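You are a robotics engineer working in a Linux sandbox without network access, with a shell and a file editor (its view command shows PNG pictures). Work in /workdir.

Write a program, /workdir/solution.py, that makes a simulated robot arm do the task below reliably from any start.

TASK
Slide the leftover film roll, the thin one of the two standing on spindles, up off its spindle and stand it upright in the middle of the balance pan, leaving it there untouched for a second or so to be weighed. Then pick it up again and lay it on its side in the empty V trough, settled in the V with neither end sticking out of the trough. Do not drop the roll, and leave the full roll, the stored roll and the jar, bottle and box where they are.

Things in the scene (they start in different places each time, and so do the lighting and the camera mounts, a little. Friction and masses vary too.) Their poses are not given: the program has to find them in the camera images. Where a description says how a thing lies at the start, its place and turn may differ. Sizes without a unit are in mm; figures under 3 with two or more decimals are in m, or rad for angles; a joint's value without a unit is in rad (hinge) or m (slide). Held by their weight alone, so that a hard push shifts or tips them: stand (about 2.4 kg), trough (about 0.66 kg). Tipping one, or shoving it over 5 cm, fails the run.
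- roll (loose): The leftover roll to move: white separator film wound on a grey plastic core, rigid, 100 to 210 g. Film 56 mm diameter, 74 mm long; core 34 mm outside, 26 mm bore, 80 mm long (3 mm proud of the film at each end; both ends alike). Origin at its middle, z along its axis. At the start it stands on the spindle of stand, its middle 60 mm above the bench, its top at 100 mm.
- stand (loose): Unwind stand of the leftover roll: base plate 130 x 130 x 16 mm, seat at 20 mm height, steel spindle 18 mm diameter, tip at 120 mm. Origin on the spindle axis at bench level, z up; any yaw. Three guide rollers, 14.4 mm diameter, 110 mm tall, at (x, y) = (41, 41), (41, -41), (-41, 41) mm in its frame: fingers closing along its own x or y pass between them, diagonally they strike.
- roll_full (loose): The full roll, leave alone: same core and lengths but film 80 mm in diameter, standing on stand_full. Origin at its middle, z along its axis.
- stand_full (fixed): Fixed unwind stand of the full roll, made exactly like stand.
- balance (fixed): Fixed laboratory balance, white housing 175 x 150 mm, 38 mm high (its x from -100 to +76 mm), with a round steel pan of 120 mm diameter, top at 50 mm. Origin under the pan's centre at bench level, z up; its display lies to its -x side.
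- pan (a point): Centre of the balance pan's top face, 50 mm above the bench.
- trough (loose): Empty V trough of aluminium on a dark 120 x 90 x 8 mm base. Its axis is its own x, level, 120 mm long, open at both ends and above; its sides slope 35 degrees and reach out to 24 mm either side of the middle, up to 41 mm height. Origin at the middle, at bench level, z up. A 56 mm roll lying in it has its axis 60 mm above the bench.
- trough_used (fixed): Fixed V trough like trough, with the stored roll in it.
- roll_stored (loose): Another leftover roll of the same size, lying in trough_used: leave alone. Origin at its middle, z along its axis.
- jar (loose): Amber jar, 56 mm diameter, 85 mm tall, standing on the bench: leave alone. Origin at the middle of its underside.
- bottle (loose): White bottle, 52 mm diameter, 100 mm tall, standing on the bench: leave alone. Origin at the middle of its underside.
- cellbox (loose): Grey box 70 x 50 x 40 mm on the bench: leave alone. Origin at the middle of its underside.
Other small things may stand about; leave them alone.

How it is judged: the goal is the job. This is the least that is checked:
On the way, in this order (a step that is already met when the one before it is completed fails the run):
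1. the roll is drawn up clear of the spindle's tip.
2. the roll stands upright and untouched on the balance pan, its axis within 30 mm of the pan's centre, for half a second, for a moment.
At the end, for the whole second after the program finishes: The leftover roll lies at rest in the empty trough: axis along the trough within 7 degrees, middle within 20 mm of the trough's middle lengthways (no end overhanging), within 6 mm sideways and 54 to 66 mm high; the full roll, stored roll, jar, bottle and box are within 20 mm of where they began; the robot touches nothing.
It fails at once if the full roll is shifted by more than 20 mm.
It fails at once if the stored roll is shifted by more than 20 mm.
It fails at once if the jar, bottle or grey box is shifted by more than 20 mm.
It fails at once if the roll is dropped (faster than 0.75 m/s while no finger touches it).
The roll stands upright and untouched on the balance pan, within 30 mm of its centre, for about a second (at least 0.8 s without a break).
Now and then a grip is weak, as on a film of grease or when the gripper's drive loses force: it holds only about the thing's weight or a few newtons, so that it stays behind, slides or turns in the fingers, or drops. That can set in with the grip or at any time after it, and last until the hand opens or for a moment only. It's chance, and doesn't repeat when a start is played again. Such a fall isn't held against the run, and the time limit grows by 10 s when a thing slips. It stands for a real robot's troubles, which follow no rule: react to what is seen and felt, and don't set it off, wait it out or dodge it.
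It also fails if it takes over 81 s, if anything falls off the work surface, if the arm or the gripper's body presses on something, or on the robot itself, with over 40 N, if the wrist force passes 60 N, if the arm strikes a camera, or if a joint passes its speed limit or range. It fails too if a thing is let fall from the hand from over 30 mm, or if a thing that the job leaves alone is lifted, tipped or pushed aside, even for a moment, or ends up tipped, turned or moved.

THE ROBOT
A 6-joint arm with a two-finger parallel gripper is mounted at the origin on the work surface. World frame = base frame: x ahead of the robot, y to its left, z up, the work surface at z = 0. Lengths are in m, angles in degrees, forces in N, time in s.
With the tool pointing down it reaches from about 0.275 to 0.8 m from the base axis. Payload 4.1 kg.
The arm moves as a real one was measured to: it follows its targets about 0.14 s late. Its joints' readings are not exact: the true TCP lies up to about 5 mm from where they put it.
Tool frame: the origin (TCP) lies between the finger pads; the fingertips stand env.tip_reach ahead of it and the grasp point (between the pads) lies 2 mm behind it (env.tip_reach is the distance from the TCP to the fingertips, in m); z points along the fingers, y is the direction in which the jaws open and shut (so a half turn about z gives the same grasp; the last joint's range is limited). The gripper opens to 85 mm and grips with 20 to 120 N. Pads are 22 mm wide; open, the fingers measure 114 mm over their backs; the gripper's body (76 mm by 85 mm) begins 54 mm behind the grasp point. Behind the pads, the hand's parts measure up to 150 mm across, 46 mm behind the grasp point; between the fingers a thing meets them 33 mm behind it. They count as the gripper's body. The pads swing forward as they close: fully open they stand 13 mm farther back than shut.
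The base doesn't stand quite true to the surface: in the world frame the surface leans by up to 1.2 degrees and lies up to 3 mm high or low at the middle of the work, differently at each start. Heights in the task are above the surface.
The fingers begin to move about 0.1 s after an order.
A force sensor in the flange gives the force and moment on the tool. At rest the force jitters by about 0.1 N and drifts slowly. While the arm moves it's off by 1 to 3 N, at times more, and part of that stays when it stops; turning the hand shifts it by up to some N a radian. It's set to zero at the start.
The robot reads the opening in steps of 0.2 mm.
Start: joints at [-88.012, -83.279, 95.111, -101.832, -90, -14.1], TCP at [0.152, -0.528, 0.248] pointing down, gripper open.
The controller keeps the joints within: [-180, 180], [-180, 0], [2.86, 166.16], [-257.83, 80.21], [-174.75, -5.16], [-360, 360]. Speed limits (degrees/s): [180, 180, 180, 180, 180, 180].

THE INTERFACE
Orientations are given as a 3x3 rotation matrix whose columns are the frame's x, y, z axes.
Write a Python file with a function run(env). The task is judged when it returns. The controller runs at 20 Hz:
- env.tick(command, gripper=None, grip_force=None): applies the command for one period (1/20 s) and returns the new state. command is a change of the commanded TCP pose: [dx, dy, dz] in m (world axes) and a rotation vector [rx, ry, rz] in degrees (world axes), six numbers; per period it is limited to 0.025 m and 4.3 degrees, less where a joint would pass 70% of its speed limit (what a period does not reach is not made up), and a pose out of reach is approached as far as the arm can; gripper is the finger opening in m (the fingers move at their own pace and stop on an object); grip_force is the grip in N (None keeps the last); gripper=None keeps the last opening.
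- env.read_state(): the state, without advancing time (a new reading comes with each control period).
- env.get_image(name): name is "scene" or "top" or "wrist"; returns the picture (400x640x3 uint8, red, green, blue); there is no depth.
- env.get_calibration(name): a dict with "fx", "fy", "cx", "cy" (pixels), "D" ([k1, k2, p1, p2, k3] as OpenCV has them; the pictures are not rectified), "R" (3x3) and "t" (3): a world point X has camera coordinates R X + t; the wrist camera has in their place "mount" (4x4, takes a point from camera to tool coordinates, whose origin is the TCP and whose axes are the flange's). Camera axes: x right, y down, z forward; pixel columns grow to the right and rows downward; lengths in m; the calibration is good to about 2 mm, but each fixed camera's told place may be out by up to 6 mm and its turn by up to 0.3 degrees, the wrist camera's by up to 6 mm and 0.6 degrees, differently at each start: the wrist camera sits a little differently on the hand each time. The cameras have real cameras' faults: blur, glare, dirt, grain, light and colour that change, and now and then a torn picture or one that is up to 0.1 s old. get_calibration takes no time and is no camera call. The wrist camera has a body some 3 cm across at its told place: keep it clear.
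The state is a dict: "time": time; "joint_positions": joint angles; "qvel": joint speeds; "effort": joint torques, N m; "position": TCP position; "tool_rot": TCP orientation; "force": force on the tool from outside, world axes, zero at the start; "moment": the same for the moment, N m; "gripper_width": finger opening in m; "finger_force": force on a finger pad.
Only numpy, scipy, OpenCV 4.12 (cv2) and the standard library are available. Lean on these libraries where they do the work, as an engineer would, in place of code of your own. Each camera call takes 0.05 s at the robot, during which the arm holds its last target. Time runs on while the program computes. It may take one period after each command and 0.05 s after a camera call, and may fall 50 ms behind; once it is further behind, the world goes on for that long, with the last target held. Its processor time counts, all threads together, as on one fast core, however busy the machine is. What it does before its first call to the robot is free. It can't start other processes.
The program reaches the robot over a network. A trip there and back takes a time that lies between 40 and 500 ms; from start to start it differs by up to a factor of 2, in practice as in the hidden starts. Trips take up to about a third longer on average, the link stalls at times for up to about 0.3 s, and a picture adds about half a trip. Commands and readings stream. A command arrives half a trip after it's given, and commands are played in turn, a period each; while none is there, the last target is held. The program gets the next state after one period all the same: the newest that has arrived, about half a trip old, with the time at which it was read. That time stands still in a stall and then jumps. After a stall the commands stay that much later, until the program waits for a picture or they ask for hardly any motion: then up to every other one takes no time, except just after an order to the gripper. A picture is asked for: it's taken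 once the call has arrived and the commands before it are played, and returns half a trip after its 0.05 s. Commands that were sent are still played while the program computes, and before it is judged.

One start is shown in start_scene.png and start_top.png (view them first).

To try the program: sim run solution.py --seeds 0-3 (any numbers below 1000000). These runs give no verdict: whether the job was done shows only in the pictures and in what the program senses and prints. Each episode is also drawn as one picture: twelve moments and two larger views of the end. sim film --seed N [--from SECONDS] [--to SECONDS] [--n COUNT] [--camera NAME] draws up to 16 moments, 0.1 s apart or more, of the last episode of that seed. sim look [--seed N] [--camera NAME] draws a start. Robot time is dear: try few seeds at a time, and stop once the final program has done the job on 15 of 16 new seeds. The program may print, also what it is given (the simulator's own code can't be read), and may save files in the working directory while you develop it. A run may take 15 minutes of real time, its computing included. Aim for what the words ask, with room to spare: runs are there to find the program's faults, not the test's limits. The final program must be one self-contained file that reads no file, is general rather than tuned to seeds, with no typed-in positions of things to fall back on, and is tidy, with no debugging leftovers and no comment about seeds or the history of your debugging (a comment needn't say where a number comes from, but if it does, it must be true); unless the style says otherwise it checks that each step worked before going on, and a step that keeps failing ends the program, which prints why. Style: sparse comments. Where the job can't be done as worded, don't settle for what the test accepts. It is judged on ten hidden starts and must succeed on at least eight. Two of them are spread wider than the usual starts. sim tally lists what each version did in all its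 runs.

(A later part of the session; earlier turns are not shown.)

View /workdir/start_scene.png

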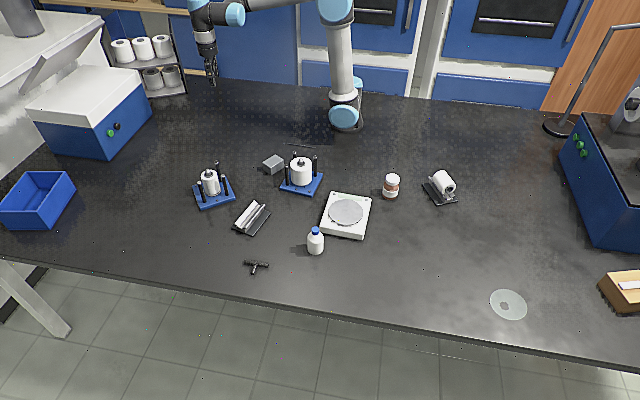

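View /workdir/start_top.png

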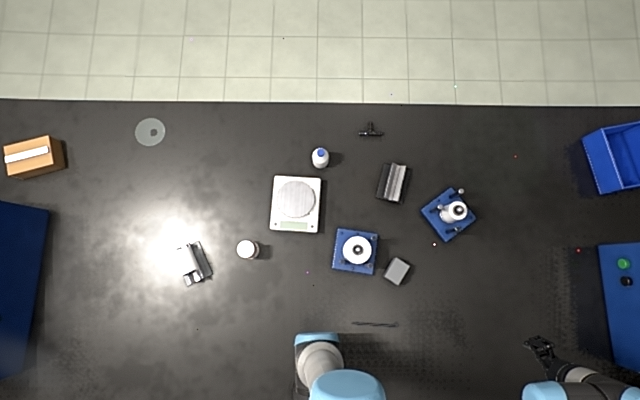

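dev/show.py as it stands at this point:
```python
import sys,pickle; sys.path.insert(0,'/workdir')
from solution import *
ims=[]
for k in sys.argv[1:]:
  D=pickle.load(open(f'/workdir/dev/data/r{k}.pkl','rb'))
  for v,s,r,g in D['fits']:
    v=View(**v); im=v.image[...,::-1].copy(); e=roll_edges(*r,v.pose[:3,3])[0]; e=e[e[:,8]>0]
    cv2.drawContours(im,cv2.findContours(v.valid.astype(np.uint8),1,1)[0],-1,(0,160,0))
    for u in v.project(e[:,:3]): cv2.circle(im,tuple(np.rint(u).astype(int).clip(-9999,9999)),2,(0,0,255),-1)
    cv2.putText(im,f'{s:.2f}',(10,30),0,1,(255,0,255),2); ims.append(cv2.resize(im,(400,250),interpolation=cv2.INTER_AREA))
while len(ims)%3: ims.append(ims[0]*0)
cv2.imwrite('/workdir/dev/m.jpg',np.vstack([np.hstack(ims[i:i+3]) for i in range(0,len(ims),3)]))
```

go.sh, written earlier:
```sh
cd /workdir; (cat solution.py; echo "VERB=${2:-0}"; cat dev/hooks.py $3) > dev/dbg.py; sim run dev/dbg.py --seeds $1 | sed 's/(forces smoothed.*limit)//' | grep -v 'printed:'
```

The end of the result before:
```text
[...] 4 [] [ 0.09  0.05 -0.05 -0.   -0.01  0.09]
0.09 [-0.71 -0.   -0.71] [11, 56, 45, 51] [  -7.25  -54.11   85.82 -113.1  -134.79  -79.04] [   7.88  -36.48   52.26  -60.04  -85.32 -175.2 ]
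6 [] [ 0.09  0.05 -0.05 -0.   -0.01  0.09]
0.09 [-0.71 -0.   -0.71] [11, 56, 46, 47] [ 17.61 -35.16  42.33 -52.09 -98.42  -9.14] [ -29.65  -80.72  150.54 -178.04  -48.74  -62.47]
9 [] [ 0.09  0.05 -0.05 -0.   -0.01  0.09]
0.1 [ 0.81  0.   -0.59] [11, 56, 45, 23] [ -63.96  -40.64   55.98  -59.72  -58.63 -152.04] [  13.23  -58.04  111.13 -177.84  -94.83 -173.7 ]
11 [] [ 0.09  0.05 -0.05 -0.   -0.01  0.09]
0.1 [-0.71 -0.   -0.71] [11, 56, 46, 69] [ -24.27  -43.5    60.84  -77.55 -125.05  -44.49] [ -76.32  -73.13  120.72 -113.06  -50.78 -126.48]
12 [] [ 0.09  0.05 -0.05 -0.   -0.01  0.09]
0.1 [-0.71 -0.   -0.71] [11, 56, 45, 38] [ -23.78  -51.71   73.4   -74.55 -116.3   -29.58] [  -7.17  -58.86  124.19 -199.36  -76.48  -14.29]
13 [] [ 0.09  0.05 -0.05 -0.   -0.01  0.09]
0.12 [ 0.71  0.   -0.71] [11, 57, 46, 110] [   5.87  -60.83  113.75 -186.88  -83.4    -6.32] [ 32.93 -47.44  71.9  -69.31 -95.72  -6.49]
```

```bash
cd /workdir; bash dev/go.sh 4,0 1
```

```text
seed 4: ran (45.4 s, 3.04 s of it while the program computed)
  peaks : {'wrist_N': 10.26, 'joint_speed': 0.53}
    12.9 survey min (0.6, 'trough_used') mount [ 1.7  2.8 -3.5  2.8 -2.   4.4] roll [-0.4  0.2 60. ]
    19.1   held 0.64 [-1.   0.6  2.3] 0.3 w 54.9 F 74
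    21.9   held 0.56 [-25.6   0.8  -7.1] 37.8 w 54.9 F 74
    23.5   held 0.58 [-2.   0.5  2.6] 0.7 w 54.9 F 74
    25.6 placed balance [ 0.2 -0.  94.3] gap 92
    27.6 confirm balance [-1.3 -0.4 93. ] [ 0.9  0.3 57.3] score 0.46
    28.1 grasp angle -45 gap 47
    34.8   held 0.69 [4.  0.8 8.4] 10.9 w 54.9 F 74
    37.7   held 0.53 [0.4 0.6 1.7] 1.2 w 54.9 F 74
    39.5   held 0.48 [-0.8  0.6  1.3] 3.1 w 54.9 F 74
    41.7 placed trough [-0.   0.2 64.2] gap 54
    44.0 confirm trough [ 4.2  0.1 64.4] [57.2 -0.4  2.8] score 0.71
    done: the roll was weighed and lies in the trough
    id 397139
seed 0: ran (77.2 s, 3.93 s of it while the program computed)
  peaks : {'wrist_N': 16.08, 'joint_speed': 0.42}
    12.5 survey min (0.36, 'bottle') mount [-3.6  1.7 -1.3  5.1 11.2  5.2] roll [ 1.7  0.4 60. ]
    18.4 FORCE STOP [ 357.3 -415.7  117.2]
    20.2   held 0.55 [-3.4 -1.1  5.3] 0.4 w 54.7 F 74
    22.5   held 0.40 [-31.8  -0.   14.1] 29.4 w 54.7 F 74
    24.1   held 0.42 [-40.1   0.5  -1.3] 58.4 w 54.7 F 74
    26.9 placed balance [ 0.4 -0.2 96.4] gap 83
    31.4 confirm None
    37.1 SEARCH trough [21.8 -3.5 50.7] [57.3 -0.   0.3] score 0.50
    trying again: the roll did not come to rest properly at the balance
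    37.1 grasp angle -36 gap 15
    47.3 confirm None
    stopped: the roll is nowhere to be seen
    id 6545
seed 0 drawn, picture: /workdir/pics/film_11_0.png
seed 4 drawn, picture: /workdir/pics/film_11_4.png
2 run
```

```bash
cd /workdir; python3 dev/show.py 397139 6545; cat > dev/fl.py <<'E'
import sys,pickle,numpy as np
np.set_printoptions(precision=1,suppress=True,linewidth=170)
D=pickle.load(open(f'/workdir/dev/data/r{sys.argv[1]}.pkl','rb'))
for T,s in D['log'][::int(sys.argv[4]) if len(sys.argv)>4 else 1]:
    if float(sys.argv[2])<=s['time']<=float(sys.argv[3]): print(f"{s['time']:.2f} {T[2,3]*1e3:.1f} {s['position'][2]*1e3:.1f}",s['force'],f"{s['gripper_width']*1e3:.1f} {s['finger_force']:.0f}")
E
python3 dev/fl.py 6545 14.4 19 2; python3 dev/fl.py 397139 25.1 26
```

View /workdir/dev/m.jpg

```text
14.43 117.5 118.3 [-6.  -2.3  0.2] 85.4 0
14.53 115.2 118.1 [-6.1 -2.3  0.8] 85.4 0
14.62 111.2 117.1 [-5.9 -2.5  0.4] 85.4 0
14.72 106.6 114.4 [-6.1 -2.5  0.5] 85.4 0
14.82 101.9 110.5 [-6.2 -2.   0.5] 85.4 0
14.92 97.3 106.4 [-5.7 -2.8 -0.2] 85.4 0
15.02 92.6 101.8 [-6.3 -2.6 -0.2] 85.4 0
15.12 88.2 96.7 [-6.5 -1.9  0.4] 85.4 0
15.22 84.9 92.1 [-5.8 -1.9  0.5] 85.4 0
15.32 83.5 88.0 [-6.2 -2.  -0.2] 85.4 0
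15.43 83.3 85.1 [-5.4 -2.2  0.2] 85.4 0
15.53 83.3 83.8 [-6.3 -2.4 -0.1] 85.4 0
15.62 83.3 83.4 [-5.5 -2.1  0.1] 85.4 0
15.72 83.3 83.3 [-5.6 -2.3  0.2] 85.4 0
15.82 83.3 83.3 [-5.7 -2.4  0.2] 82.0 0
15.93 83.3 83.3 [-5.7 -2.1 -0.1] 67.3 0
16.02 83.3 83.5 [-5.7 -1.6  4.6] 56.4 20
16.12 83.3 83.6 [-5.7 -1.6  3.9] 56.4 21
16.23 83.3 83.6 [-5.8 -1.5  3.9] 56.4 21
16.32 83.3 83.6 [-6.1 -1.6  4.2] 56.4 21
16.40 83.3 83.7 [-6.4 -2.6 12.1] 54.7 73
16.52 83.3 83.9 [-6.4 -0.6  9.5] 54.7 72
16.62 83.3 83.9 [-6.3 -0.8  9.3] 54.7 72
16.73 83.3 83.9 [-6.2 -0.7  9.1] 54.7 72
16.82 85.1 83.9 [-6.2 -0.9  9.2] 54.7 72
16.93 91.0 84.0 [-5.4 -2.7  3.2] 54.7 73
17.02 101.0 85.3 [-6.1 -2.1 -1.5] 54.7 74
17.12 112.8 90.4 [-6.2 -2.  -1.3] 54.7 74
17.23 124.6 99.3 [-5.6 -2.8 -2.4] 54.7 74
17.32 136.4 110.3 [-6.3 -2.1 -2.3] 54.7 74
17.43 114.1 122.0 [-6.4 -2.  -2.5] 54.7 74
17.52 114.1 133.0 [-6.3 -0.7  2.3] 54.7 74
17.62 114.1 124.9 [-5.9 -1.3 -3.5] 54.7 74
17.73 114.1 118.9 [-6.5 -1.6 -1.9] 54.7 74
17.82 114.1 117.6 [-5.8 -1.9 -1. ] 54.7 74
17.93 114.1 117.3 [-6.  -1.7 -1.1] 54.7 74
18.02 114.1 117.2 [-5.6 -1.8 -0.7] 54.7 74
18.12 114.1 117.2 [-5.8 -1.7 -0.9] 54.7 74
18.23 114.1 117.2 [-5.8 -2.1 -0.9] 54.7 74
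18.32 114.1 117.2 [-5.8 -2.  -1. ] 54.7 74
18.43 114.1 117.2 [-5.8 -1.8 -0.8] 54.7 74
18.52 117.2 117.2 [-5.8 -1.9 -0.8] 54.7 74
18.62 117.8 117.2 [-5.8 -1.9 -1.4] 54.7 74
18.73 121.5 117.2 [-6.  -1.7 -1.1] 54.7 74
18.82 129.7 118.0 [-5.9 -1.6 -1.7] 54.7 74
18.93 141.2 121.4 [-5.4 -2.3 -2.2] 54.7 74
25.12 112.8 112.7 [ 3.  -0.8 -1.1] 54.9 74
25.17 112.4 112.6 [ 2.8 -1.  -0.9] 54.9 74
25.22 112.0 112.6 [ 2.7 -0.8 -0.9] 54.9 74
25.27 111.6 112.6 [ 3.2 -0.8 -0.9] 54.9 74
25.32 111.2 112.4 [ 2.7 -1.  -1.4] 54.9 74
25.37 110.8 112.0 [ 2.9 -1.2 -0.9] 54.9 74
25.42 110.4 111.7 [ 2.8 -0.9 -1. ] 54.9 74
25.47 110.0 111.3 [ 2.7 -1.1 -1.2] 54.9 74
25.52 109.6 111.1 [ 1.8 -0.6  4.4] 54.9 74
25.57 111.1 111.1 [ 1.  -0.2  8.5] 54.9 75
25.62 111.1 111.0 [ 0.2  0.4 11.4] 54.9 75
25.67 111.1 111.1 [ 1.9 -0.4  7. ] 54.9 75
25.72 111.1 111.1 [ 3.2 -0.7  2.7] 54.9 74
25.77 111.1 111.2 [ 3.2 -1.   1.7] 54.9 74
25.82 111.1 111.2 [ 3.6 -1.   1.2] 54.9 74
25.87 111.1 111.2 [ 3.8 -0.9  1.1] 54.9 74
25.92 111.1 111.1 [ 3.1 -0.7  0.7] 59.8 0
25.97 111.1 111.1 [ 3.4 -0.7  0.4] 66.9 0
```

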